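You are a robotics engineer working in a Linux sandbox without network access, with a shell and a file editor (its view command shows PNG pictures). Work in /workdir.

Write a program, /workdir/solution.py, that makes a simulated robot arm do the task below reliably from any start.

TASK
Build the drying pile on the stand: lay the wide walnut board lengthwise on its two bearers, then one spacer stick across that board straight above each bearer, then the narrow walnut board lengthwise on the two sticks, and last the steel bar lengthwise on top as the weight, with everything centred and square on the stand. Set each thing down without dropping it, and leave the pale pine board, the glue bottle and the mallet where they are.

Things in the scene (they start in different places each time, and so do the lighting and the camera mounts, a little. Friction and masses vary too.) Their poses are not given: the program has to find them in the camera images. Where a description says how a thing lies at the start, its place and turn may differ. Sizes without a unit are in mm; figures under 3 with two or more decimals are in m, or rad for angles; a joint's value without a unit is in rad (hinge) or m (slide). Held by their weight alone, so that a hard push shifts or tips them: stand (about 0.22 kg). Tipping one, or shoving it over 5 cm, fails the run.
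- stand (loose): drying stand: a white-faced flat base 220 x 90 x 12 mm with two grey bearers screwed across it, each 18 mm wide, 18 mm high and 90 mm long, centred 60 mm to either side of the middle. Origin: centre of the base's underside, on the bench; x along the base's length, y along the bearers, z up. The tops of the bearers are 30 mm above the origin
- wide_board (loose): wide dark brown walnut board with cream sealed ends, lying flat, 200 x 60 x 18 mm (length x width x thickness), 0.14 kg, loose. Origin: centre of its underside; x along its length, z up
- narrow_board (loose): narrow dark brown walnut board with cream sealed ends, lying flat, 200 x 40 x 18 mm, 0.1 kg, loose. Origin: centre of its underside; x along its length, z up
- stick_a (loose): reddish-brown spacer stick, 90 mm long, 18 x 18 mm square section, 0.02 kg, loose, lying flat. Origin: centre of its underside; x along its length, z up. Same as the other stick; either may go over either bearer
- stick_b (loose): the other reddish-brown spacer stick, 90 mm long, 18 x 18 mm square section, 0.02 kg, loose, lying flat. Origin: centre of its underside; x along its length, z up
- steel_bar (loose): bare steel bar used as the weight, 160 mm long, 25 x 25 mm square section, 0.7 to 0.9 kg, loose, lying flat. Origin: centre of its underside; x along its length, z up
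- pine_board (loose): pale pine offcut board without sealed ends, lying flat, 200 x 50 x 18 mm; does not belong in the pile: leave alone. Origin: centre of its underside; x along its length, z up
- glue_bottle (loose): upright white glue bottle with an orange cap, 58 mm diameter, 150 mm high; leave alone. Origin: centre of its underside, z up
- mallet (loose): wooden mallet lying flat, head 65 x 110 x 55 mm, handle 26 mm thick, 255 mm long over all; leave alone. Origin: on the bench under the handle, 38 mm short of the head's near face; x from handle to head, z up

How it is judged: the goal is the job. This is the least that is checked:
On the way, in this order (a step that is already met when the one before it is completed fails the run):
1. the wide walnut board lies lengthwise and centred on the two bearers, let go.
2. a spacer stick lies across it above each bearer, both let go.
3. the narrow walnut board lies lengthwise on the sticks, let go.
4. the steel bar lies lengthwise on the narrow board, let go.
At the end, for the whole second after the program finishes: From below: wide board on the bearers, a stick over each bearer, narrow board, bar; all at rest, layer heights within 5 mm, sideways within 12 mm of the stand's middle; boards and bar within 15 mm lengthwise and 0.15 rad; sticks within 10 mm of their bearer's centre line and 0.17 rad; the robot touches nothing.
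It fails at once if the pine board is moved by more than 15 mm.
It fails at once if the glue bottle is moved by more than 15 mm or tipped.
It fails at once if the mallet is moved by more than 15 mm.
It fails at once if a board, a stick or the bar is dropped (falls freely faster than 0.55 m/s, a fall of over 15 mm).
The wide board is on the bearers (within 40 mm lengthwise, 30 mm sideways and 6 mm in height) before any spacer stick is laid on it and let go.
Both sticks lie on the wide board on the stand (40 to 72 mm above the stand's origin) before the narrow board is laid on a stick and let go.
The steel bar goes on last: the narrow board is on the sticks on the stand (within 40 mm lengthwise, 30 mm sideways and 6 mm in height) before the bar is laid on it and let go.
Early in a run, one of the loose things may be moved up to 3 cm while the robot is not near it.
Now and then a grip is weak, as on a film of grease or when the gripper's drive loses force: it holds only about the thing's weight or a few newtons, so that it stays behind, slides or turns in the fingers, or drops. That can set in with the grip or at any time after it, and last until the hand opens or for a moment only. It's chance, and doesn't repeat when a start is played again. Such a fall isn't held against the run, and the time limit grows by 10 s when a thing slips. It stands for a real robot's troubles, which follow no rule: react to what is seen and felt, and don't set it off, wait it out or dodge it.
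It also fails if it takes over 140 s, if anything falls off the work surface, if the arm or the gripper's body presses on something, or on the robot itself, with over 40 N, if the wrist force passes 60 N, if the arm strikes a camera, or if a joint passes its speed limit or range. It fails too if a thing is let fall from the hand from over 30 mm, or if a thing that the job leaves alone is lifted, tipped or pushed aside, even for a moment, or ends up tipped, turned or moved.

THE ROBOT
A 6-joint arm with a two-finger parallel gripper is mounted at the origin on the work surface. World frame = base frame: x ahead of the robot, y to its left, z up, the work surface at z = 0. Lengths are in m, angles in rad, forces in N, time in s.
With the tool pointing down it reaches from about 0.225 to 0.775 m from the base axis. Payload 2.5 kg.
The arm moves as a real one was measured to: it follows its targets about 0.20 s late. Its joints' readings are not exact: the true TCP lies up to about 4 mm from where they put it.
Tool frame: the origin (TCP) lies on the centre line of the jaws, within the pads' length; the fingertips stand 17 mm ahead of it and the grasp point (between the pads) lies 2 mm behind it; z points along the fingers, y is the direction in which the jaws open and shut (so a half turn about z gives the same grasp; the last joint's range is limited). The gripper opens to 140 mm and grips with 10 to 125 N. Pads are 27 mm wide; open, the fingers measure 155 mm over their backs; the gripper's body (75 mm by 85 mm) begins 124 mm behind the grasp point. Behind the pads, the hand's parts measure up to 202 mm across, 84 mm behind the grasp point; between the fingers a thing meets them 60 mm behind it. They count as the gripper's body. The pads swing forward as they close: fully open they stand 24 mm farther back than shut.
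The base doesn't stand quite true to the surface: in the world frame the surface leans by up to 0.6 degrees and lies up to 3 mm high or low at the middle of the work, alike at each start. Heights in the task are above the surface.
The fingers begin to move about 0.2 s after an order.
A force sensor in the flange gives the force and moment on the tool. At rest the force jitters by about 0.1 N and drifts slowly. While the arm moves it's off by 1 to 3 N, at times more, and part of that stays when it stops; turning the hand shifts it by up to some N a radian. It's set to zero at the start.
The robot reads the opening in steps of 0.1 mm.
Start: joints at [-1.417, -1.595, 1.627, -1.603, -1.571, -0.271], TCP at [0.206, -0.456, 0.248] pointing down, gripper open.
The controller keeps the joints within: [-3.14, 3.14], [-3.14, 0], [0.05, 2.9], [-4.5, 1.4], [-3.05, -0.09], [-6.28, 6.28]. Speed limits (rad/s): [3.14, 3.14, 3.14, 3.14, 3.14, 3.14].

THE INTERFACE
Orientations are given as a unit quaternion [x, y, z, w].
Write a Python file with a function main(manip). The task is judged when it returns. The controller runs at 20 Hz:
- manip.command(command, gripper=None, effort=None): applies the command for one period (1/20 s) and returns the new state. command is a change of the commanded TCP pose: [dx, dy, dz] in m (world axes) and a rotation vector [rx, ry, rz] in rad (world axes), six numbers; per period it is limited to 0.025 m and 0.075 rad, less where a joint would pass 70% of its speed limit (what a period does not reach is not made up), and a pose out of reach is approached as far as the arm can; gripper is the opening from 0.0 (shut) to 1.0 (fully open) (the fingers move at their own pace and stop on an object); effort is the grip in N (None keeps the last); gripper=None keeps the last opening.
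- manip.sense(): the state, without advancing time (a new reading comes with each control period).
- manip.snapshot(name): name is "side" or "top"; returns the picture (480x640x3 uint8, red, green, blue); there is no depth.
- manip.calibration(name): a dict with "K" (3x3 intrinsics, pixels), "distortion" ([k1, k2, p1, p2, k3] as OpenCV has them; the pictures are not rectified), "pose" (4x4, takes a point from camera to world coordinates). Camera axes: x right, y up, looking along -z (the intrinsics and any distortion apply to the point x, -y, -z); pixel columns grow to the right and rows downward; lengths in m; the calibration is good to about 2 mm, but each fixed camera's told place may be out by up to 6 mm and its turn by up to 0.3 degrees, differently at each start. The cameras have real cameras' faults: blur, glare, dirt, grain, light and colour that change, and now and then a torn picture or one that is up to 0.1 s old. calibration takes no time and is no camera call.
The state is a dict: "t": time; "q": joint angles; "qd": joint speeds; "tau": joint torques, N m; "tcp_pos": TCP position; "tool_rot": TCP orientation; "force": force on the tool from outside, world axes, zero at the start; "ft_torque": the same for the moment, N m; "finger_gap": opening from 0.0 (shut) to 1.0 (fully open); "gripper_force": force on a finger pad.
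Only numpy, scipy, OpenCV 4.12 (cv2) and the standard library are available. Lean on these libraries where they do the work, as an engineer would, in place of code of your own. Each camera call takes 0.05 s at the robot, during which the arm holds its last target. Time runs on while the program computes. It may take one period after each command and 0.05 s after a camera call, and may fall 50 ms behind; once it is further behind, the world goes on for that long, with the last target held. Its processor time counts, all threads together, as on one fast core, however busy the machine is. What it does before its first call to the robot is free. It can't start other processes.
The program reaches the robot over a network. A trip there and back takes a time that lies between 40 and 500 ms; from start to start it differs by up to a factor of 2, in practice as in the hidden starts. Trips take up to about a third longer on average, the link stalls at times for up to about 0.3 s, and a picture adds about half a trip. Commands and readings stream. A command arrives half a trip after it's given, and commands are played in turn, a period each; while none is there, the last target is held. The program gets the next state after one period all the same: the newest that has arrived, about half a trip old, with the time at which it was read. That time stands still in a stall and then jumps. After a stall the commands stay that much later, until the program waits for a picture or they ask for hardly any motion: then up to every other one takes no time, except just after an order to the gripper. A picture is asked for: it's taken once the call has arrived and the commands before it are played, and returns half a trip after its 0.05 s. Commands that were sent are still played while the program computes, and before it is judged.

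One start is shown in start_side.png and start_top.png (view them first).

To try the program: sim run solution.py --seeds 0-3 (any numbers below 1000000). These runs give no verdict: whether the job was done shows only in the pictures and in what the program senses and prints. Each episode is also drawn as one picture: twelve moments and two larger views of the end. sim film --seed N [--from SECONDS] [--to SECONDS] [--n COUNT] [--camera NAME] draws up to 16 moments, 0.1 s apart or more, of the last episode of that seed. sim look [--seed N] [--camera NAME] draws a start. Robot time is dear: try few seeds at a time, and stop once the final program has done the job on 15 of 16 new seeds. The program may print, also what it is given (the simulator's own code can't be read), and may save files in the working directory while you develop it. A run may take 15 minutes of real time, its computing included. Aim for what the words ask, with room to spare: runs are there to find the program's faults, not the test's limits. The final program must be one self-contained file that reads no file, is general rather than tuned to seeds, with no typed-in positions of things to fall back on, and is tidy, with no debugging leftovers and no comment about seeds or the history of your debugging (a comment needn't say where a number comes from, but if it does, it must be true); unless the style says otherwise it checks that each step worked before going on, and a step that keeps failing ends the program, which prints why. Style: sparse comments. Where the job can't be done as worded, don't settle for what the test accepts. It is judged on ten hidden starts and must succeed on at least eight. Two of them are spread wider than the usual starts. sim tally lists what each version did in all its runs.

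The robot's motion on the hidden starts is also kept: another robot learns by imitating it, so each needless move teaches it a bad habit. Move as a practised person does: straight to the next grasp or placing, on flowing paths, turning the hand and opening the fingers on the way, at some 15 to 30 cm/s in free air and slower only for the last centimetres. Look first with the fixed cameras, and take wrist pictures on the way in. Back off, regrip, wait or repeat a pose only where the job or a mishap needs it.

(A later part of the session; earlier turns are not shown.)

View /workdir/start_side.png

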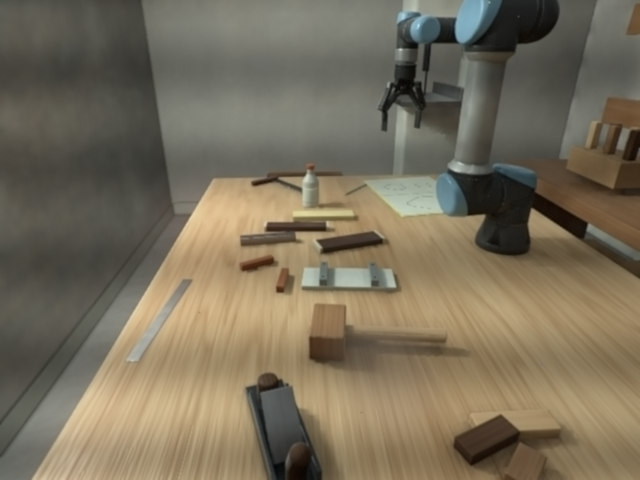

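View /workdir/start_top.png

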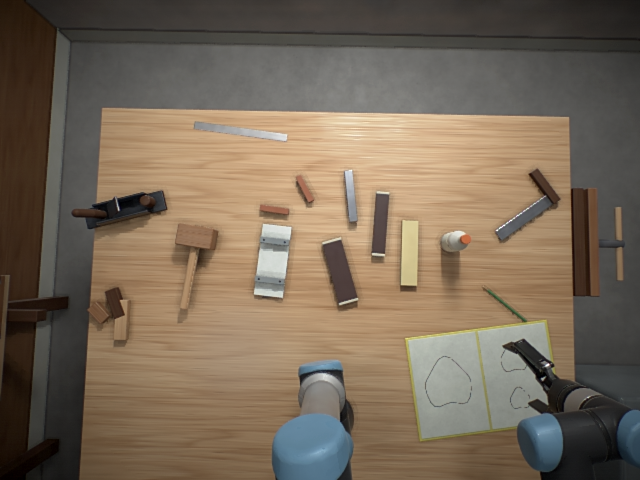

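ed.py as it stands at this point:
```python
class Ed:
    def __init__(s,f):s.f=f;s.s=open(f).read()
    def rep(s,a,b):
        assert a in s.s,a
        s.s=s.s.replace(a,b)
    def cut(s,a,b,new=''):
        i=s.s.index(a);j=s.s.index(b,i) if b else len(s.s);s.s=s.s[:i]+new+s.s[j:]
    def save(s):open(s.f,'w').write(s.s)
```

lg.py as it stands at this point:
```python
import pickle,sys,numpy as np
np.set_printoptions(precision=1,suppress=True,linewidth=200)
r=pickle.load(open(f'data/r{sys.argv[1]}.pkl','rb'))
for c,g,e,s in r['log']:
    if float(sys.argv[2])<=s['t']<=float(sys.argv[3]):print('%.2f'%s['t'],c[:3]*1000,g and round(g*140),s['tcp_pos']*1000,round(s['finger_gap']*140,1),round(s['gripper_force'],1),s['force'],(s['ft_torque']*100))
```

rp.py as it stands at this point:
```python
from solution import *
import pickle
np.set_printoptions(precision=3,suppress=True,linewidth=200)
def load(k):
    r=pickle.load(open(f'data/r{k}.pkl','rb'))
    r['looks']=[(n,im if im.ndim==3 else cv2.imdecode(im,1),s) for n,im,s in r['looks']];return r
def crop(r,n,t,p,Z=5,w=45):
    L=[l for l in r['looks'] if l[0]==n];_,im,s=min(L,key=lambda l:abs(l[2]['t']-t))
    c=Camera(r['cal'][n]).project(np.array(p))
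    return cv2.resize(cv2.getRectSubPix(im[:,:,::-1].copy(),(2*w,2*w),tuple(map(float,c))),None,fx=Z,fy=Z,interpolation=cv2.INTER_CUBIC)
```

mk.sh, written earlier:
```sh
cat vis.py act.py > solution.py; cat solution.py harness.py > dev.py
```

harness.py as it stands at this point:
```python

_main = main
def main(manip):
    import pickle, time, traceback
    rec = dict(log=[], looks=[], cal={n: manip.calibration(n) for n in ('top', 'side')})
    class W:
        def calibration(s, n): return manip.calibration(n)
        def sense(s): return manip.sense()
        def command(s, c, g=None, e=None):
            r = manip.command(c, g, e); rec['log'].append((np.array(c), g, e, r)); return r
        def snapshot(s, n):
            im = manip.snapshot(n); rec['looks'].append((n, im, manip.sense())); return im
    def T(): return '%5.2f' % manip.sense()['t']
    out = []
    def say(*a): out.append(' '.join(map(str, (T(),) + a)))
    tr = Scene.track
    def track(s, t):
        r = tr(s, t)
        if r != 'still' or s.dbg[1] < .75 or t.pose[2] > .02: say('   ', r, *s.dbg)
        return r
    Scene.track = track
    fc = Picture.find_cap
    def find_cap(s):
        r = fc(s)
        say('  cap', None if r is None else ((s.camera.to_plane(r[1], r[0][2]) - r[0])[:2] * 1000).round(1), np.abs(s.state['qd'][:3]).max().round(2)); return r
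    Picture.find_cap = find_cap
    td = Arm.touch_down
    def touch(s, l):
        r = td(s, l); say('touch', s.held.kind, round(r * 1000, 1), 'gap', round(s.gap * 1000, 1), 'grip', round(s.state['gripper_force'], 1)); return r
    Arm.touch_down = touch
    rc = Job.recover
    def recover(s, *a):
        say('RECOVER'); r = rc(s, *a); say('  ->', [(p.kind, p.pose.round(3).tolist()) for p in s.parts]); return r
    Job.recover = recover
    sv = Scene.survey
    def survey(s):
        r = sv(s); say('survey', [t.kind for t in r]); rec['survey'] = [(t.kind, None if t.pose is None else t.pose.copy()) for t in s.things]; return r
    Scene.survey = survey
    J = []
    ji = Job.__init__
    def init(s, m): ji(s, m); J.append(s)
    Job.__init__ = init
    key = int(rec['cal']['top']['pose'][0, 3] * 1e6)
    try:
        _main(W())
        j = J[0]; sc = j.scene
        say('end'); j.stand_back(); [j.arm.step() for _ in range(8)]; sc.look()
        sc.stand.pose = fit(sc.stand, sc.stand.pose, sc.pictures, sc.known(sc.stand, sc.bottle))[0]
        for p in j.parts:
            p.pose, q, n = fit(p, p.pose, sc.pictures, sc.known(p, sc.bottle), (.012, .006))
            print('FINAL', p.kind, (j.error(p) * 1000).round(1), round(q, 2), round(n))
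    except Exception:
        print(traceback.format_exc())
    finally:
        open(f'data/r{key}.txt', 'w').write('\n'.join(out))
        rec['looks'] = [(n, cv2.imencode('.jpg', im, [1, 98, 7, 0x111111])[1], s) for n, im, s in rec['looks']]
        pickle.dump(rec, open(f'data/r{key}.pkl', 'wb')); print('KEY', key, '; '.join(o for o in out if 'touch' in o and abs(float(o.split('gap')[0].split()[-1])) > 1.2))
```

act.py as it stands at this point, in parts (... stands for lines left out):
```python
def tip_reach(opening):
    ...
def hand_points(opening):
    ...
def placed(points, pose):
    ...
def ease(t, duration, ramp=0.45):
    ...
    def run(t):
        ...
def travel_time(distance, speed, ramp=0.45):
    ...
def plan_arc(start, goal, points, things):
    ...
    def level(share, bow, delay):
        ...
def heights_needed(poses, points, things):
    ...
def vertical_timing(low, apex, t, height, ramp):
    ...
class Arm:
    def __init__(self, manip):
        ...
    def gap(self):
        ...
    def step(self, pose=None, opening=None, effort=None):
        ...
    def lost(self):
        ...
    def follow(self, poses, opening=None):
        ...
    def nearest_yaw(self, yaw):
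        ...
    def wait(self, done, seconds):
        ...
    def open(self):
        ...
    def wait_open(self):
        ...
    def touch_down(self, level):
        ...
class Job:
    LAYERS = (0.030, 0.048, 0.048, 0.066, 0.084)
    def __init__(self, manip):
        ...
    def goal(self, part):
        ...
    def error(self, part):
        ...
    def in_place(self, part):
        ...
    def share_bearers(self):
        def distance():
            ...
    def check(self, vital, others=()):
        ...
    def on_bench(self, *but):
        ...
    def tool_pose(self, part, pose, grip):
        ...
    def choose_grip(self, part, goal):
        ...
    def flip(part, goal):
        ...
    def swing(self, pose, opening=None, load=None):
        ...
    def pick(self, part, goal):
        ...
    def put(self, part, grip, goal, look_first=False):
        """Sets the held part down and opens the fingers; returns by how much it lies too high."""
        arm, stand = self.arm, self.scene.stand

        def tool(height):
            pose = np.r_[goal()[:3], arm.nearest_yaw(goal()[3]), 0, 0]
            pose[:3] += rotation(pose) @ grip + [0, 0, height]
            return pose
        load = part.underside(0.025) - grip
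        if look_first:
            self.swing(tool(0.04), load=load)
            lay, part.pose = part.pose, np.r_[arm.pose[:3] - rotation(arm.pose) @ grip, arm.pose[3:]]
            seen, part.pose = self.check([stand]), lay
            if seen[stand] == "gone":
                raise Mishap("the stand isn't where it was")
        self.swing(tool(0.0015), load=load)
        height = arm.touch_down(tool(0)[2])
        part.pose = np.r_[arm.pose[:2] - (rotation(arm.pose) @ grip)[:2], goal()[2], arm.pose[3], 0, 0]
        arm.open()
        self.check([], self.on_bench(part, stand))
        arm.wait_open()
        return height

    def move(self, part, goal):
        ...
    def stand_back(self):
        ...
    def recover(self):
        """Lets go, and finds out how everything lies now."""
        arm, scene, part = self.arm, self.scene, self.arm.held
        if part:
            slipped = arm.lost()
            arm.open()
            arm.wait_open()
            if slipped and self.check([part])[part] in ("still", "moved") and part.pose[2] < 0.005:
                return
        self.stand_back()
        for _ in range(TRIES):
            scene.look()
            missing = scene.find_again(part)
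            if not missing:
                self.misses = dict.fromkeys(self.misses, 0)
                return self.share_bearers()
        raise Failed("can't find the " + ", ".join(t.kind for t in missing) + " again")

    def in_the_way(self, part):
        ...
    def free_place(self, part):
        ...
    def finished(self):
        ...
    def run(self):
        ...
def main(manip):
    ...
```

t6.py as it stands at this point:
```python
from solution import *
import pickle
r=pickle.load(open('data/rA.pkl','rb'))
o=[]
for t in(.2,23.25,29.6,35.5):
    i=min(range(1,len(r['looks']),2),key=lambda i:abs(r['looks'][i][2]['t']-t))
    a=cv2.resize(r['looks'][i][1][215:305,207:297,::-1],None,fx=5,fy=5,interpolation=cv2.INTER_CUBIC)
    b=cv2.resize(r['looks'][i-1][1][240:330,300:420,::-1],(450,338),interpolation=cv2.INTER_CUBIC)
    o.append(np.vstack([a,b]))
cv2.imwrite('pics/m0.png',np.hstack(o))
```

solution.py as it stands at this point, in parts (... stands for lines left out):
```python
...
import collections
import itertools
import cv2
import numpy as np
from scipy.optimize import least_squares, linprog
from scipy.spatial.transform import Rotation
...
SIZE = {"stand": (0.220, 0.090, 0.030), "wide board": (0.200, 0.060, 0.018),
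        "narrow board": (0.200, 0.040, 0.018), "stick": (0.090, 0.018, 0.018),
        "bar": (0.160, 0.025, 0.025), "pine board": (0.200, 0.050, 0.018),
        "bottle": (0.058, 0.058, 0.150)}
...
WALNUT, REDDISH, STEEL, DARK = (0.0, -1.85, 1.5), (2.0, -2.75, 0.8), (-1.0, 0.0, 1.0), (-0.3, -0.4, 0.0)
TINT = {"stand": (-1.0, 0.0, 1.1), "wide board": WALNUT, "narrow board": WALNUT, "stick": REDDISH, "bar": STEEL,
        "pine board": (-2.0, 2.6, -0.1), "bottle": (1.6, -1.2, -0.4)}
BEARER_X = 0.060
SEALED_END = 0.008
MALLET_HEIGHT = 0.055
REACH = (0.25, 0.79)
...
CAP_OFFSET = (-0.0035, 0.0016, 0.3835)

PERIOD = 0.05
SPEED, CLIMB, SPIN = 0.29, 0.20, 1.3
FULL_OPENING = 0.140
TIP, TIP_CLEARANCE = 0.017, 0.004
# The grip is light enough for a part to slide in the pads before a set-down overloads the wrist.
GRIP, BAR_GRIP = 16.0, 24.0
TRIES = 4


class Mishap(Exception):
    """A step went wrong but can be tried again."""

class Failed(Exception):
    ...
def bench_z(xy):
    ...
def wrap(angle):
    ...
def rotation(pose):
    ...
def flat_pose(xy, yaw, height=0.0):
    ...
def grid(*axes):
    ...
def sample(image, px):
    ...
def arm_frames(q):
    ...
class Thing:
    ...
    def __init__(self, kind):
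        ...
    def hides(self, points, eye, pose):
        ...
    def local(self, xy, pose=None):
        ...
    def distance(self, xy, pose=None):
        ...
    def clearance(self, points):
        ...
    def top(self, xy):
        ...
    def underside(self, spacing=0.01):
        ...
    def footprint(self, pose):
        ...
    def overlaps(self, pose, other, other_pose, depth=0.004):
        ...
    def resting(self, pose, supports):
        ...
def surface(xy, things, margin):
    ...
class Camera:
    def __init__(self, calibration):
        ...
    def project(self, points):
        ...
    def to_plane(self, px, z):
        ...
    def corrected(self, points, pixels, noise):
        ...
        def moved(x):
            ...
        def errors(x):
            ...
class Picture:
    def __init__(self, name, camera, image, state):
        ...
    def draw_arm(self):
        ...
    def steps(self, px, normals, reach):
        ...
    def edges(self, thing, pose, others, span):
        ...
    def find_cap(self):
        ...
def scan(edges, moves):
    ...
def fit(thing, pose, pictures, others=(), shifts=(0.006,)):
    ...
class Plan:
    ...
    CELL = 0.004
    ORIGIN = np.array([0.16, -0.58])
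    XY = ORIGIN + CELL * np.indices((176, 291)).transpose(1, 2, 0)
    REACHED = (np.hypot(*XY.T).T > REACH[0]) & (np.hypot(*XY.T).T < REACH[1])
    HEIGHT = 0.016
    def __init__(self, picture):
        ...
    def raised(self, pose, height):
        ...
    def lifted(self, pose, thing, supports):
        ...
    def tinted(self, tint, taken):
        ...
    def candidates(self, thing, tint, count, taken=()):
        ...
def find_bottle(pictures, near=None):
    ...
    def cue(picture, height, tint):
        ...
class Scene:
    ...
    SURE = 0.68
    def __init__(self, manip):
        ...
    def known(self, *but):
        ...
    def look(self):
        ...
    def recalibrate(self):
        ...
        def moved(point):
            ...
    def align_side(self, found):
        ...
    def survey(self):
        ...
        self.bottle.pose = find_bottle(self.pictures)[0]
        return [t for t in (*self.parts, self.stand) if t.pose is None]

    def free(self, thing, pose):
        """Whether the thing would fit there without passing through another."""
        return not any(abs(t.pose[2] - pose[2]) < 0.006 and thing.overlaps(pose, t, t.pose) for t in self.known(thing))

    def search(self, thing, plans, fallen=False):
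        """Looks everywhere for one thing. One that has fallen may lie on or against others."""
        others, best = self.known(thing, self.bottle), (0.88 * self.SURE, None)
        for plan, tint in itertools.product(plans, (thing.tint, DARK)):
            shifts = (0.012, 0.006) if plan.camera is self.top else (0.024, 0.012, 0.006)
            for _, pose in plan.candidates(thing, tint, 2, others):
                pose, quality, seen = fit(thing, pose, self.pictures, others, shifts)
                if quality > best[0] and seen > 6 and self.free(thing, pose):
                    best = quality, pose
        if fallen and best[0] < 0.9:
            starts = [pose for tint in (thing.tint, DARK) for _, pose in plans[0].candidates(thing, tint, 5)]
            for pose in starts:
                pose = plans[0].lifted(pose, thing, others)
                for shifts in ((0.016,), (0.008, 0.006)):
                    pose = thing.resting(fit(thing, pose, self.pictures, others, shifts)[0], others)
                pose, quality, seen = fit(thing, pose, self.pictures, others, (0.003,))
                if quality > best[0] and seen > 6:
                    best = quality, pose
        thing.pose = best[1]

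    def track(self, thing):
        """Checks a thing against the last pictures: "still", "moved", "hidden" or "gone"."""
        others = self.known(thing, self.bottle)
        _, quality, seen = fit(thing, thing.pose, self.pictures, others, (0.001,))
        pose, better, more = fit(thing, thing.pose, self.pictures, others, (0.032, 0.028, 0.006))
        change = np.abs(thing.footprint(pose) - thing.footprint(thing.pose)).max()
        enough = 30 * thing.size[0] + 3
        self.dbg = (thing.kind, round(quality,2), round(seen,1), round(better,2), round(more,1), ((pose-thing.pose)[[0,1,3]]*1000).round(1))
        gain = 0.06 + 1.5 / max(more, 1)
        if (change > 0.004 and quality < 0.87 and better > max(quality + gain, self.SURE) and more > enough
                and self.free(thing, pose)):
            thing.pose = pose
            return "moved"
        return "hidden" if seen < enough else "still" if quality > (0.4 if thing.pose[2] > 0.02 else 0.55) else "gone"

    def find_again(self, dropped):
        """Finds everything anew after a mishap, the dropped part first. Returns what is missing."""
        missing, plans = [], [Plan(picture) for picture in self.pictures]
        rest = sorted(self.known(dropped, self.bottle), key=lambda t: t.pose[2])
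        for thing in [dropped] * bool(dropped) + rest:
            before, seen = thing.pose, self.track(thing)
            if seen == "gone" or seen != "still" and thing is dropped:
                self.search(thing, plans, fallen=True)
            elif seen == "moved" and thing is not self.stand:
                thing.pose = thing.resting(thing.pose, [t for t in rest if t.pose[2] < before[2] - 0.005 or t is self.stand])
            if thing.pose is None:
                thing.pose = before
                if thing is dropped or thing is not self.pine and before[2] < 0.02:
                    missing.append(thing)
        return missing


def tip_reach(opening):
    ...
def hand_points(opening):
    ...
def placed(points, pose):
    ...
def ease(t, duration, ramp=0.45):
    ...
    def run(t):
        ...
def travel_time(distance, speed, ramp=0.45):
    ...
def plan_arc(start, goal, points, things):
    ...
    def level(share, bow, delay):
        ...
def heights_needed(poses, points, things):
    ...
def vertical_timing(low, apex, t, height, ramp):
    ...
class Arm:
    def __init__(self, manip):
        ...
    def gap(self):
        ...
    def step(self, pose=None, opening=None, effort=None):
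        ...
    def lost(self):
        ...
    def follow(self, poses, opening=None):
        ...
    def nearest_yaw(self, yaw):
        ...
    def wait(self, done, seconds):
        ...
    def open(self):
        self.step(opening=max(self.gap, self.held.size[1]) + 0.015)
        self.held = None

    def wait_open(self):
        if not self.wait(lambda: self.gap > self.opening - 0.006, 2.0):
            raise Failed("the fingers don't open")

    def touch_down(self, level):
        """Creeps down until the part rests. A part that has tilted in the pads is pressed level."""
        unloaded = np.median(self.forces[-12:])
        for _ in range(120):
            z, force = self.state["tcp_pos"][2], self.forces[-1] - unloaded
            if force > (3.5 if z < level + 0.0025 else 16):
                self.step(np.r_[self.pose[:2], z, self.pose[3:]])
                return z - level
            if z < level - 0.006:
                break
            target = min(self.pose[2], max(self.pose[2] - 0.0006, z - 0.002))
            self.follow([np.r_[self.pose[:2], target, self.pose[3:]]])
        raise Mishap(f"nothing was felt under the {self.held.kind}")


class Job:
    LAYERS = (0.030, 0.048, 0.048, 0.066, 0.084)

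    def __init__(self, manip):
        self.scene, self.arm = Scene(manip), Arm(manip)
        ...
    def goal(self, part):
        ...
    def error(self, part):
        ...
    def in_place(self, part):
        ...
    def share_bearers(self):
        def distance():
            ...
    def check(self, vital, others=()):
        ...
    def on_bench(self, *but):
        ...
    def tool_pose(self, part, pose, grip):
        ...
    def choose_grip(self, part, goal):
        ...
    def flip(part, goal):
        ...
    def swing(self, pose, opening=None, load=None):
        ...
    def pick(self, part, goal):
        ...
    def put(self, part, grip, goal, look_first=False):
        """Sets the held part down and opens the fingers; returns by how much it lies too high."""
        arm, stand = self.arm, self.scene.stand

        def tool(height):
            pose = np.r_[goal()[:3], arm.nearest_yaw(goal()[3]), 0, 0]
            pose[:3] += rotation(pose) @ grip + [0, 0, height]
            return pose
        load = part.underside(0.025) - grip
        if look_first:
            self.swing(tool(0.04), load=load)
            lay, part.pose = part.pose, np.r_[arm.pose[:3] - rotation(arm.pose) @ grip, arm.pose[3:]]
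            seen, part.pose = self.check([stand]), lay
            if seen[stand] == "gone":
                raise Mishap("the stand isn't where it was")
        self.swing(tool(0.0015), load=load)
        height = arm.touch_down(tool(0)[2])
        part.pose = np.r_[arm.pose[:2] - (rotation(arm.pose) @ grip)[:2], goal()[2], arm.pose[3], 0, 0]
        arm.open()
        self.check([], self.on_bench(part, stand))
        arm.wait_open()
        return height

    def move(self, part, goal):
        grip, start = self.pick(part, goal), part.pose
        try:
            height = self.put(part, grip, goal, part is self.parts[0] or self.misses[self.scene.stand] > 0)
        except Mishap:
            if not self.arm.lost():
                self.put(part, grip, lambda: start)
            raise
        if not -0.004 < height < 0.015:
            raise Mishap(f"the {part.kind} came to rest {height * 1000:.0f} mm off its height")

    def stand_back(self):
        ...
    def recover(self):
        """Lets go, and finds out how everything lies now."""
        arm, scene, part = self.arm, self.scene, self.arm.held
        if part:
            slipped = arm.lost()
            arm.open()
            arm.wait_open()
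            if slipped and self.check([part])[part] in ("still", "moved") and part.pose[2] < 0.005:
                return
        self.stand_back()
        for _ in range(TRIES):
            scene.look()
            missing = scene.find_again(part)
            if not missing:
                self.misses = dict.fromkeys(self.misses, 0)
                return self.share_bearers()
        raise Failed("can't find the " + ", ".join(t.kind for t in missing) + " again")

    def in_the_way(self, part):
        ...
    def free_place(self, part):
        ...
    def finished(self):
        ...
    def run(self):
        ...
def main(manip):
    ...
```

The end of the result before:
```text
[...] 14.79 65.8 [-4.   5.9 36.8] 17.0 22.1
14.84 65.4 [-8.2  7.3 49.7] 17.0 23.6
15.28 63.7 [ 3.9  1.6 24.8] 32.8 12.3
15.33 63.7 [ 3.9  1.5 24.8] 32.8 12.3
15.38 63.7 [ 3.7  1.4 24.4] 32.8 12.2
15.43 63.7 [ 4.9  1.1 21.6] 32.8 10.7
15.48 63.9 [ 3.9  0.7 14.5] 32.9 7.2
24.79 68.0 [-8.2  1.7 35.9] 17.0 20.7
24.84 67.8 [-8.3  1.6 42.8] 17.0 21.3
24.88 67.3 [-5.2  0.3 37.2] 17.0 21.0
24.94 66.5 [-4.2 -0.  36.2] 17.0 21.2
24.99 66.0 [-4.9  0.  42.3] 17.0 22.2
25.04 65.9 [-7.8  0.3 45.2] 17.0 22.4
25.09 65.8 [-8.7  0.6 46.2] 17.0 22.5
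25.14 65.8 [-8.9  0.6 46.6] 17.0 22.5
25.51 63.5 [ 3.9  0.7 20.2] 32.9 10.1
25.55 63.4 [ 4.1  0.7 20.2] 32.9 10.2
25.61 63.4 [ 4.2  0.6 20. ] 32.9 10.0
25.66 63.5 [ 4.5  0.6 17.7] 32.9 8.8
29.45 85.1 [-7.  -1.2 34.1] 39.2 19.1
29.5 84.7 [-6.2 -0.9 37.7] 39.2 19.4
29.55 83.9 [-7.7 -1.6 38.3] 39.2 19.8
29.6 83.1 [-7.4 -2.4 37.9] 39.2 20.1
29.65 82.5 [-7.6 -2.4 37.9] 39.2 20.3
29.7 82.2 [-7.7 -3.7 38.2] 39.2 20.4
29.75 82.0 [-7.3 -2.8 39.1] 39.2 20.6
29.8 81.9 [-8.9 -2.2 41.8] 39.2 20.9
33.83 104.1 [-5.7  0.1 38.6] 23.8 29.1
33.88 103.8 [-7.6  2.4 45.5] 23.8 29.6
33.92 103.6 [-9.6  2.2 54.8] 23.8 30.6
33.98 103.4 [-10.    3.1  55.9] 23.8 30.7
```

```bash
cd /workdir; python3 - <<'E'
from ed import Ed
v=Ed('vis.py')
v.rep("GRIP, BAR_GRIP = 16.0, 24.0","GRIP, BAR_GRIP = 12.0, 17.0")
v.cut("    def search(","    def track(",'''    def search(self, thing, plans, hints=()):
        """Looks everywhere for one thing. Given hints of where it fell, also on and against the others."""
        others, best = self.known(thing, self.bottle), (0.88 * self.SURE, None)
        for plan, tint in itertools.product(plans, (thing.tint, DARK)):
            shifts = (0.012, 0.006) if plan.camera is self.top else (0.024, 0.012, 0.006)
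            for _, pose in plan.candidates(thing, tint, 2, others):
                pose, quality, seen = fit(thing, pose, self.pictures, others, shifts)
                if quality > best[0] and seen > 6 and self.free(thing, pose):
                    best = quality, pose
        if len(hints) and best[0] < 0.92:
            starts = [plans[0].lifted(pose, thing, others)
                      for tint in (thing.tint, DARK) for _, pose in plans[0].candidates(thing, tint, 4)]
            starts += [thing.resting(pose + [0, 0, 0, yaw, 0, 0], others) for pose in hints for yaw in (0, 0.4, -0.4)]
            for pose in starts:
                for shifts in ((0.024, 0.012), (0.008, 0.006)):
                    pose = thing.resting(fit(thing, pose, self.pictures, others, shifts)[0], others)
                pose, quality, seen = fit(thing, pose, self.pictures, others, (0.003,))
                if quality > best[0] and seen > 6:
                    best = quality, pose
        thing.pose = best[1]

''')
v.cut("    def find_again",None,'''    def find_again(self, dropped, hints):
        """Finds everything anew after a mishap, the dropped part first. Returns what is missing."""
        missing, plans = [], [Plan(picture) for picture in self.pictures]
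        rest = sorted(self.known(dropped, self.bottle), key=lambda t: t.pose[2])
        for thing in [dropped] * bool(dropped) + rest:
            before, seen = thing.pose, self.track(thing)
            if seen == "gone" or seen != "still" and thing is dropped:
                self.search(thing, plans, hints if thing is dropped else [before] * (thing in self.parts))
            elif seen == "moved" and thing in self.parts:
                under = [t for t in rest if t.pose[2] < before[2] - 0.005]
                thing.pose = thing.resting(thing.pose, under)
            if thing.pose is None:
                thing.pose = before
                if thing is dropped or thing is not self.pine and before[2] < 0.02:
                    missing.append(thing)
        return missing
''')
v.save()
a=Ed('act.py')
a.cut("    def touch_down(","class Job",'''    def touch_down(self, level):
        """Creeps down until the part rests, pressing it level if it has tilted. Returns whether that was felt."""
        unloaded = np.median(self.forces[-12:])
        for _ in range(100):
            z, force = self.state["tcp_pos"][2], self.forces[-1] - unloaded
            felt = force > (3.5 if z < level + 0.0025 else 14)
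            if felt or z < level - 0.002:
                self.step(np.r_[self.pose[:2], z, self.pose[3:]])
                return felt
            target = min(self.pose[2], max(self.pose[2] - 0.0006, z - 0.002))
            self.follow([np.r_[self.pose[:2], target, self.pose[3:]]])
        return False


''')
a.rep('''        height = arm.touch_down(tool(0)[2])
''','''        felt = arm.touch_down(tool(0)[2])
        height = arm.pose[2] - tool(0)[2]
        if not felt:
            under = [t for t in self.scene.known(part) if abs(t.pose[2] + t.size[2] - goal()[2]) < 0.005]
            if "gone" in self.check([t for t in under if part.overlaps(goal(), t, t.pose)]).values():
                raise Mishap(f"there is nothing under the {part.kind}")
''')
a.rep("if not -0.004 < height < 0.015:","if height > 0.015:").__class__
a.rep('''{height * 1000:.0f} mm off its height''','''{height * 1000:.0f} mm too high''')
a.rep('''        if part:
            slipped''','''        hints = [flat_pose(arm.state["tcp_pos"], arm.pose[3]), self.goal(part)] if part else []
        if part:
            slipped''')
a.rep("scene.find_again(part)","scene.find_again(part, hints)")
a.save()
h=Ed('harness.py')
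h.rep("round(r * 1000, 1), 'gap'","round((s.pose[2] - l) * 1000, 1) if r else -9, 'gap'")
h.save()
E
sh mk.sh; cat > stage.py <<'E'
_put=Job.put
STAGE=dict(SCEN)
def put(s,part,grip,goal,look_first=False):
    i=s.parts.index(part)
    if i not in STAGE: return _put(s,part,grip,goal,look_first)
    dx,dy,da=STAGE.pop(i);g=goal();arm=s.arm
    st=s.scene.stand
    dy*=max((1,-1),key=lambda sg:min(t.distance(part.footprint(g+[dx,sg*dy,0,da,0,0])).min() for t in s.on_bench(part,st)+[s.scene.bottle]))
    p=part.resting(g+[dx,dy,0,da,0,0],s.scene.known(part));print('STAGED',part.kind,p.round(3))
    t=s.tool_pose(part,p,np.array([0,0,grip[2]+.004]))
    s.swing(t,load=part.underside(.025)-grip);[arm.step() for _ in range(6)]
    arm.open();arm.wait_open();s.swing(arm.pose*[1,1,1,1,0,0]+[0,0,.07,0,0,0]);arm.step(opening=0.);[arm.step() for _ in range(14)]
    arm.held=part;raise Mishap('staged slip')
Job.put=put
E
(cat solution.py; echo "SCEN={0:(.01,.075,1.0),1:(.02,.012,.6),2:(0,.075,.1),3:(.02,.015,.35),4:(.0,.012,.5)}"; cat stage.py harness.py) > dev2.py; sim run dev2.py --seeds 12; grep -v cap data/r441071.txt | grep -v still | cut -c1-330
```

```text
seed 12: ran (71.52 s, 1.83 s of it while the program computed)
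  peaks (forces smoothed over 0.04 s; joint_speed as a share of its limit): {'wrist_N': 17.25, 'joint_speed': 0.52}
  printed:
    STAGED wide board [ 0.427  0.026  0.02   0.902 -0.198 -0.   ]
    Mishap: staged slip
    STAGED stick [ 0.376  0.095  0.048  2.074  0.    -0.   ]
    Mishap: staged slip
    STAGED stick [ 0.476  0.02   0.024  1.574 -0.355 -0.   ]
    Mishap: staged slip
    STAGED narrow board [0.436 0.116 0.066 0.253 0.003 0.001]
    Mishap: staged slip
    STAGED bar [ 0.416  0.113  0.084  0.403  0.    -0.   ]
    Mishap: staged slip
    The pile is built.
    FINAL wide board [-1.7  2.6  0.   0.2] 1.15 18
    FINAL stick [ -2.2   6.8   0.  -10.7] 1.15 10
    FINAL stick [-1.7  1.9  0.  -1.8] 1.21 7
    FINAL narrow board [-2.4 -6.5  0.  -3.8] 1.19 22
    FINAL bar [-1.7  1.6  0.  -4.3] 0.97 27
    KEY 441071 
seed 12 drawn, picture: /workdir/pics/film_34_12.png
1 run
 0.34 survey []
 4.12     moved stick 0.63 21.5 1.01 21.6 [20.6  8.9  0. ]
 8.14 RECOVER
 8.94     gone wide board 0.07 31.5 0.17 29.1 [ -22.5  -39.1 -252. ]
 9.19     gone wide board 0.08 31.5 0.18 30.6 [ -23.4    2.8 -214. ]
10.40     gone wide board 0.08 31.5 0.18 30.6 [ -23.7   -4.6 -216. ]
10.70   -> [('wide board', [0.399, 0.043, 0.01, 1.213, -0.09, 0.027]), ('stick', [0.686, 0.267, -0.002, 0.155, 0.0, 0.0]), ('stick', [0.618, 0.12, -0.001, -1.282, 0.0, 0.0]), ('narrow board', [0.475, 0.328, -0.001, -1.424, 0.0, 0.0]), ('bar', [0.684, -0.04, -0.001, -1.561, 0.0, 0.0])]
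15.69 touch wide board 0.5 gap 59.5 grip 13.2
22.62 RECOVER
23.28     gone stick 0.06 21.6 0.08 21.6 [ -9.6  -1.5 -17.8]
23.52     gone stick 0.06 21.6 0.09 21.5 [  -9.6  -12.  -200. ]
24.57     gone stick 0.07 21.6 0.09 21.8 [  -8.6   12.3 -111.1]
24.85   -> [('wide board', [0.416, 0.101, 0.03, -3.239, 0.0, 0.0]), ('stick', [0.375, 0.098, 0.048, -4.164, 0.0, 0.0]), ('stick', [0.618, 0.12, -0.001, -1.282, 0.0, 0.0]), ('narrow board', [0.475, 0.328, -0.001, -1.424, 0.0, 0.0]), ('bar', [0.684, -0.04, -0.001, -1.561, 0.0, 0.0])]
29.56 touch stick 0.5 gap 17.1 grip 14.9
35.76 RECOVER
36.58     gone stick 0.11 16.1 0.19 15.1 [  12.     6.5 -262.2]
36.82     gone stick 0.11 16.1 0.21 15.1 [  12.3   -0.9 -257.8]
38.17     gone stick 0.11 16.1 0.18 15.1 [  12.3    7.4 -244.4]
38.30   -> [('wide board', [0.416, 0.101, 0.03, -3.239, 0.0, 0.0]), ('stick', [0.356, 0.107, 0.048, -1.668, 0.0, 0.0]), ('stick', [0.476, 0.004, -0.0, -1.575, 0.0, 0.0]), ('narrow board', [0.475, 0.328, -0.001, -1.424, 0.0, 0.0]), ('bar', [0.684, -0.04, -0.001, -1.561, 0.0, 0.0])]
41.97 touch stick 0.4 gap 17.3 grip 14.0
44.18     hidden stick 0.83 5.5 1.0 5.5 [-0.3  7.7 35.6]
48.28 RECOVER
49.07     gone narrow board 0.09 33.4 0.15 32.2 [ -19.1   19.  -220. ]
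49.31     gone narrow board 0.1 33.4 0.14 29.9 [ -20.9   -2.8 -230. ]
50.64     gone narrow board 0.11 36.9 0.16 36.3 [   8.3   -7.1 -184. ]
50.90   -> [('wide board', [0.416, 0.101, 0.03, -3.239, 0.0, 0.0]), ('stick', [0.356, 0.107, 0.048, -1.668, 0.0, 0.0]), ('stick', [0.476, 0.095, 0.048, -1.668, 0.0, 0.0]), ('narrow board', [0.434, 0.116, 0.066, 0.271, 0.003, 0.001]), ('bar', [0.684, -0.04, -0.001, -1.561, 0.0, 0.0])]
52.45     hidden stick 1.02 4.5 1.14 3.9 [ 4.6 11.7 -4.4]
52.45     hidden stick 0.48 2.0 1.15 2.5 [  0.   14.5 -93.3]
54.15 touch narrow board 0.6 gap 39.3 grip 13.4
61.35 RECOVER
62.05     gone bar 0.11 22.6 0.17 22.8 [-4.6 -6.8  7.5]
62.30     gone bar 0.1 22.6 0.19 22.6 [-21.8 -25.2   2.5]
63.59     gone bar 0.11 22.6 0.16 22.7 [ -4.6 -16.    7.5]
63.83     hidden stick 1.2 4.3 1.18 5.0 [ 0.   2.5 13.3]
63.83   -> [('wide board', [0.416, 0.101, 0.03, -3.239, 0.0, 0.0]), ('stick', [0.356, 0.107, 0.048, -1.668, 0.0, 0.0]), ('stick', [0.476, 0.095, 0.048, -1.668, 0.0, 0.0]), ('narrow board', [0.416, 0.101, 0.066, -3.239, 0.0, 0.0]), ('bar', [0.417, 0.115, 0.084, 0.396, 0.0, 0.0])]
67.03 touch bar 0.7 gap 24.1 grip 20.0
68.38 end
```

```bash
cd /workdir; python3 - <<'E'
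from ed import Ed
a=Ed('act.py')
a.rep('self.check([part])[part] in ("still", "moved") and','self.check([], [part])[part] in ("still", "moved") and')
a.rep("tool(0.0015)","tool(0)")
a.save()
E
sh mk.sh; cat > run.sh <<'E'
for s in "$@"; do sim run dev.py --seeds $s > out_$s.txt & 
while [ $(jobs -r | wc -l) -ge 1 ]; do sleep .3; done; done; wait
for s in "$@"; do grep -v -e printed -e drawn -e '^1 run' out_$s.txt | sed 's/peaks.*: {/{/'; k=$(grep -o 'KEY [0-9]*' out_$s.txt | cut -c5-); echo "    caps none: $(grep -c 'cap None' data/r$k.txt) of $(grep -c ' cap ' data/r$k.txt)"; grep -E 'moved|gone|RECOVER' data/r$k.txt | head -12; rm out_$s.txt; done
E
bash run.sh 9 11 14 15 18
```

```text
seed 9: ran (35.23 s, 0.63 s of it while the program computed)
  {'wrist_N': 36.84, 'joint_speed': 0.45}
    The pile is built.
    FINAL wide board [ -1.4  -5.1   0.  -19.8] 0.83 23
    FINAL stick [ -2.6   1.1   0.  -77.4] 0.88 7
    FINAL stick [ 1.   1.3  0.  -1.8] 0.98 7
    FINAL narrow board [  -1.1   -9.2    0.  -103.8] 0.77 23
    FINAL bar [-0.  -0.3  0.  -4.3] 0.83 26
    KEY 431862 12.33 touch stick 3.7 gap 16.8 grip 21.9
    caps none: 1 of 15
 4.17     moved stand 0.32 29.1 1.11 24.8 [-13.2  19.1   3.6]
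seed 11: ran (49.08 s, 0.84 s of it while the program computed)
  {'wrist_N': 26.27, 'joint_speed': 0.59}
    Mishap: the pile isn't as it was laid
    Mishap: the bar can't be seen where it was
    The pile is built.
    FINAL wide board [-0.5  3.6  0.   7.8] 0.93 20
    FINAL stick [-0.3  3.8  0.   1.8] 0.76 8
    FINAL stick [-0.2  1.1  0.  -2.6] 0.95 8
    FINAL narrow board [-0.4 -9.7  0.   9.8] 1.0 22
    FINAL bar [  1.    1.4   0.  -18.2] 0.76 27
    KEY 428464 33.78 touch bar 2.7 gap 24.0 grip 21.2
    caps none: 5 of 27
 2.83     moved wide board 0.63 20.3 1.06 19.3 [  5.9 -21.2 -12. ]
18.37     gone bar 0.44 20.1 0.44 20.1 [ 0.   0.  -7.5]
28.14     moved bar 0.87 13.0 1.06 13.0 [-7.7 -8.3 12.5]
28.38 RECOVER
30.11     moved narrow board 0.56 26.4 0.81 28.4 [-2.2 -9.8  6. ]
30.11     moved bar 0.49 27.3 0.75 27.3 [  7.4   9.5 -15. ]
38.77 RECOVER
seed 14: ran (32.82 s, 0.32 s of it while the program computed)
  {'wrist_N': 12.71, 'joint_speed': 0.5}
    The pile is built.
    FINAL wide board [ 0.6 -0.1 -0.  -2.5] 1.03 21
    FINAL stick [ 0.1  2.7 -0.  18.5] 0.97 8
    FINAL stick [-1.   0.6  0.   0.9] 1.08 7
    FINAL narrow board [-0.1 -3.4  0.  -0.5] 0.95 28
    FINAL bar [-1.5  0.4  0.  -4.5] 0.67 27
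    KEY 452643 
    caps none: 5 of 15
 4.81     moved narrow board 0.31 23.5 1.0 22.6 [-15.1   4.6  20. ]
seed 15: ran (35.62 s, 0.53 s of it while the program computed)
  {'wrist_N': 17.15, 'joint_speed': 0.52}
    Mishap: the wide board slipped out of the fingers
    The pile is built.
    FINAL wide board [-2.9  2.4  0.  -7.8] 1.08 25
    FINAL stick [ -3.    2.3   0.  -15.2] 0.95 8
    FINAL stick [ -2.    5.7  -0.  -10.7] 1.06 8
    FINAL narrow board [ 0.4 -2.8  0.  -5.8] 0.91 27
    FINAL bar [ -1.    3.    0.  -11.8] 0.68 27
    KEY 428915 
    caps none: 1 of 17
 4.29     moved stand 0.25 72.5 0.97 72.0 [-12.6 -23.7   0. ]
 4.94 RECOVER
seed 18: ran (34.68 s, 0.43 s of it while the program computed)
  {'wrist_N': 12.76, 'joint_speed': 0.57}
    Mishap: the narrow board slipped out of the fingers
    The pile is built.
    FINAL wide board [ -0.8   1.4  -0.  -21.8] 0.97 16
    FINAL stick [ 2.   0.1 -0.  47. ] 0.95 7
    FINAL stick [ 1.5  1.2 -0.  11.5] 1.11 7
    FINAL narrow board [ 3.8 -2.7 -0.   0.2] 0.83 27
    FINAL bar [-0.4  1.1 -0.  -4.3] 0.89 27
    KEY 442149 
    caps none: 1 of 17
 4.58     moved bar 0.25 24.1 0.94 24.2 [16.  -0.9 -7.5]
21.23 RECOVER
```

```bash
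cd /workdir; grep -v 'still' data/r428464.txt | cut -c1-200| sed -n '14,70p'; python3 lg.py 431862 9.9 12.6 | cut -c1-110; python3 - <<'E'
from rp import *
o=[]
for k in(431862,428464,452643,441071):
    r=load(k);p=dict(r['survey'])['stand'][:3]+[0,0,.04]
    o.append(np.vstack([crop(r,n,99,p) for n in('top','side')]))
c=[]
for k in(431862,428464,452643,428915,442149,438974,422551):
    r=load(k);cam=Camera(r['cal']['top'])
    for n,im,s in r['looks'][2:]:
        if n=='top' and Picture(n,cam,im,s).find_cap() is None: c.append(crop(r,n,s['t'],s['tcp_pos']+[0,0,.38],3,30))
c+=[c[0]*0]*20
cv2.imwrite('pics/m0.png',np.vstack([np.hstack(o),np.hstack(c[:10]),np.hstack(c[10:20])]))
E
```

View /workdir/pics/m0.png

```text
13.25     hidden bar 0.92 5.5 0.94 5.5 [-3.  -0.3 -5. ]
15.93   cap [-0.2  0.1] 0.01
18.09 touch stick 0.5 gap 17.1 grip 15.1
18.37   cap [-1.2 -0.5] 0.0
18.37     gone bar 0.44 20.1 0.44 20.1 [ 0.   0.  -7.5]
20.55   cap None 0.02
23.00 touch narrow board 0.3 gap 39.3 grip 12.7
23.29   cap [-1.  -0.2] 0.0
23.29     hidden bar 0.58 7.3 0.58 7.3 [ 0.3  0.9 -7.5]
25.07   cap [0.4 0.1] 0.01
26.82 touch bar 0.5 gap 24.1 grip 18.5
27.11   cap [-0.7 -0.3] 0.0
28.14   cap [0.3 0.6] 0.02
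28.14     moved bar 0.87 13.0 1.06 13.0 [-7.7 -8.3 12.5]
28.38   cap [0.1 0.6] 0.0
28.38 RECOVER
30.06   cap None 0.07
30.11     moved narrow board 0.56 26.4 0.81 28.4 [-2.2 -9.8  6. ]
30.11     moved bar 0.49 27.3 0.75 27.3 [  7.4   9.5 -15. ]
30.11   -> [('wide board', [0.553, 0.171, 0.029, -3.287, 0.0, 0.0]), ('stick', [0.612, 0.162, 0.047, -4.857, 0.0, 0.0]), ('stick', [0.493, 0.179, 0.047, -1.716, 0.0, 0.0]), ('narrow board', [0.551, 0.
32.14   cap [-0.5 -0. ] 0.01
32.14     hidden stick 0.53 5.6 0.65 5.4 [  7.1  15.4 -57.8]
32.14     hidden stick 0.56 4.0 0.76 3.7 [-19.4  17.5  -4.4]
33.78 touch bar 2.7 gap 24.0 grip 21.2
34.08   cap [1.  1.3] 0.0
35.77   cap [-0.  -0.3] 0.01
35.77     hidden stick 0.54 4.5 0.66 5.2 [ 9.2 17.2 31.1]
35.77     hidden stick 0.56 4.0 0.75 3.8 [-19.4  19.1 -13.3]
35.77     hidden bar 0.89 3.3 0.84 3.3 [  3.1  -8.  145. ]
37.12 touch narrow board 0.5 gap 39.3 grip 12.6
37.38   cap [0.5 0.2] 0.0
37.38     hidden bar 1.24 3.3 1.24 3.3 [ 0.9 -3.4 82.5]
38.77   cap [-0.1  2.5] 0.03
38.77     hidden bar 0.0 0 0.0 0 [0. 0. 0.]
38.77 RECOVER
40.45   cap None 0.07
40.50   -> [('wide board', [0.553, 0.17, 0.029, -3.287, 0.0, 0.0]), ('stick', [0.612, 0.162, 0.047, -4.857, 0.0, 0.0]), ('stick', [0.493, 0.179, 0.047, -1.716, 0.0, 0.0]), ('narrow board', [0.553, 0.1
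42.40   cap [-0.4  0.3] 0.02
44.15 touch bar 0.4 gap 24.1 grip 17.9
44.44   cap [0.3 0.3] 0.0
45.56   cap [-0.9  0. ] 0.03
45.56 end
47.68   cap None 0.0
10.08 [0.  0.  0.2] None [614.7  49.1  20.6] 17.3 13.5 [-8.2  1.1  4.3] [  3.9  39.5 -12.8]
10.13 [0.  0.  1.4] None [614.7  49.1  20.6] 17.3 13.6 [-8.4  1.   5.4] [  2.  55. -14.]
10.18 [0.  0.  3.6] None [614.7  49.1  20.6] 17.3 13.5 [-8.4  1.2  4.9] [  0.2  48.7 -13.9]
10.23 [0.  0.  6.1] None [614.7  49.1  20.7] 17.3 13.1 [-6.6  0.9  0.1] [ -3.2 -11.  -13.1]
10.28 [-0.  -0.1  8.2] None [614.5  49.1  21.1] 17.3 13.0 [-7.   0.9 -1. ] [ -2.   -3.8 -12.9]
10.33 [-0.1 -0.9  9.6] None [614.3  49.1  22.6] 17.3 13.0 [-6.6  0.8 -1.9] [ -1.7  -4.7 -13.5]
10.38 [-0.3 -2.4  9.9] None [614.3  49.1  25.6] 17.3 13.0 [-6.4  1.1 -1.8] [ -3.5  -4.1 -13.2]
10.43 [-0.6 -4.4  9.8] None [614.3  49.   30.1] 17.3 13.0 [-6.9  0.8 -1.6] [  0.1  -4.4 -13.6]
10.48 [-0.9 -6.8  9.2] None [614.3  48.6  36. ] 17.3 13.0 [-6.9  1.6 -1.9] [  2.1  -4.4 -13.2]
10.53 [-1.2 -9.2  7.4] None [614.3  47.9  42. ] 17.3 13.0 [-6.7  1.1 -1.8] [  7.2  -4.9 -13.6]
10.58 [ -1.4 -11.3   5. ] None [614.2  45.6  51.4] 17.3 13.0 [-6.7  2.  -1.5] [ 10.5  -7.5 -13.2]
10.63 [ -1.6 -13.    2.6] None [613.9  42.1  60. ] 17.3 13.0 [-6.4  1.8 -1.8] [ 13.1  -6.5 -13.7]
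10.68 [ -1.8 -13.9   0.8] None [613.4  36.8  68.3] 17.3 13.0 [-7.   1.3 -1.1] [ 14.7  -6.5 -12.1]
10.73 [ -1.8 -14.2   0. ] None [612.6  29.6  75.7] 17.3 13.0 [-6.   2.1 -0.3] [ 14.4  -7.9 -14.1]
10.78 [ -1.8 -14.2   0. ] None [611.6  20.5  81.7] 17.3 13.0 [-7.3  1.6 -0.6] [ 11.2  -6.7 -13.1]
10.83 [ -1.8 -14.2   0. ] None [610.3   9.8  86.1] 17.3 13.0 [-6.1  2.1  0.3] [  9.1  -7.2 -12.6]
10.88 [ -1.8 -14.2   0. ] None [608.9  -2.2  89.1] 17.3 13.0 [-5.9  1.2  0.3] [  5.6  -4.5 -15. ]
10.93 [ -1.8 -14.2   0. ] None [607.2 -14.9  91. ] 17.3 13.0 [-6.5  1.2  0.4] [  2.2  -4.7 -12.9]
10.98 [ -1.8 -14.2   0. ] None [605.6 -28.2  92.2] 17.3 13.0 [-6.2  2.4  0.4] [ -0.3  -5.  -12.8]
11.03 [ -1.8 -14.2  -0. ] None [603.8 -41.8  92.9] 17.3 13.0 [-6.9  2.5 -1.1] [  0.2  -5.7 -12.4]
11.07 [ -1.8 -14.2   0. ] None [602.4 -53.3  93.3] 17.3 13.0 [-8.5  3.  -0.3] [ -0.2  -5.1 -14.5]
11.13 [ -1.8 -14.2   0. ] None [600.3 -69.6  93.6] 17.3 13.0 [-7.4  1.9  0.1] [ -1.8  -4.3 -13.4]
11.18 [ -1.8 -14.2   0. ] None [598.6 -83.6  93.8] 17.7 5.5 [-6.1  2.3 -1. ] [ -0.2  -5.  -13.2]
11.23 [ -1.8 -14.2   0. ] None [596.8 -97.7  93.9] 17.9 2.0 [-5.9  2.1 -1.3] [ -2.3  -4.4 -13.2]
11.28 [ -1.8 -14.2   0. ] None [ 595.  -111.8   93.9] 16.8 18.6 [-5.7  2.2 -0.8] [ -1.   -5.2 -12.3]
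11.33 [ -1.8 -14.2   0. ] None [ 593.2 -125.9   94. ] 16.8 18.6 [-6.8  1.7 -1. ] [ -1.9  -5.7 -12.7]
11.38 [ -1.8 -14.2   0. ] None [ 591.7 -137.7   94. ] 16.8 18.6 [-5.9  0.7 -0.7] [ -2.1  -5.  -12.4]
11.43 [ -1.8 -14.2   0. ] None [ 589.6 -154.2   94. ] 16.8 18.6 [-7.   2.6 -0.2] [ -2.1  -4.3 -14. ]
11.48 [ -1.8 -14.1   0. ] None [ 587.8 -168.3   94. ] 16.8 18.6 [-6.3  1.3  0.7] [ -2.3  -3.4 -13.6]
11.53 [ -1.7 -13.7   0. ] None [ 586.  -182.5   94. ] 16.8 18.6 [-5.7  1.8 -0.3] [ -2.1  -3.5 -12.6]
11.58 [ -1.6 -12.4  -0. ] None [ 584.2 -196.6   94. ] 16.8 18.6 [-6.7  1.5  0.3] [ -1.4  -4.5 -12.4]
11.63 [ -1.3 -10.6  -0.7] None [ 582.5 -210.8   94. ] 16.8 18.6 [-7.8  1.9 -1.7] [ -4.8  -4.6 -13.7]
11.68 [-1.1 -8.3 -2.1] None [ 580.7 -224.7   94. ] 16.8 18.6 [-8.1  2.1 -1.9] [ -4.6  -4.7 -12.8]
11.73 [-0.7 -5.9 -3.7] None [ 578.9 -238.2   94. ] 16.8 18.6 [-6.2  2.9 -1.5] [ -8.6  -4.9 -14.6]
11.78 [-0.5 -3.6 -4.8] None [ 577.3 -250.8   93.7] 16.8 18.6 [-6.6  2.7 -0.4] [-12.   -3.6 -13.3]
11.83 [-0.2 -1.7 -5.1] None [ 575.8 -262.1   93. ] 16.8 18.6 [-6.2  2.7  0.7] [-16.4  -4.1 -13.3]
11.88 [-0.1 -0.5 -4.2] None [ 574.5 -271.7   91.3] 16.8 18.6 [-6.9  2.3  0.7] [-18.4  -1.1 -12.8]
11.93 [-0.  -0.  -2.7] None [ 573.3 -279.4   88.7] 16.8 18.6 [-6.4  2.3  0.4] [-18.8  -2.1 -12.9]
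11.98 [ 0.  -0.  -1.2] None [ 572.5 -285.2   85.3] 16.8 18.6 [-5.8  2.2  0.5] [-16.6  -0.6 -13.2]
12.03 [ 0.   0.  -0.2] None [ 571.8 -289.2   81.5] 16.8 18.6 [-6.5  1.8  0.1] [-15.2  -2.2 -12.9]
12.08 [0. 0. 0.] None [ 571.3 -291.8   78. ] 16.8 18.6 [-6.6  2.7 -0.8] [-11.4  -2.  -14.4]
12.12 [0. 0. 0.] None [ 571.1 -293.    75.9] 16.8 18.6 [-6.5  3.5 -1.4] [ -9.   -3.5 -12.7]
12.12 [0. 0. 0.] None [ 571.1 -293.    75.9] 16.8 18.6 [-6.5  3.5 -1.4] [ -9.   -3.5 -12.7]
12.12 [0. 0. 0.] None [ 571.1 -293.    75.9] 16.8 18.6 [-6.5  3.5 -1.4] [ -9.   -3.5 -12.7]
12.28 [0. 0. 0.] None [ 572.  -295.8   73. ] 16.8 21.7 [-9.1 10.4 32.4] [269.8 105.5 -11.4]
12.33 [0.  0.  3.7] None [ 572.1 -296.1   72.9] 16.8 21.9 [-9.4 10.9 33.7] [276.6 106.2 -11.2]
12.38 [0. 0. 0.] 33 [ 572.3 -296.3   72.9] 16.8 22.1 [-9.5 11.4 35.9] [295.4 116.  -10.5]
```

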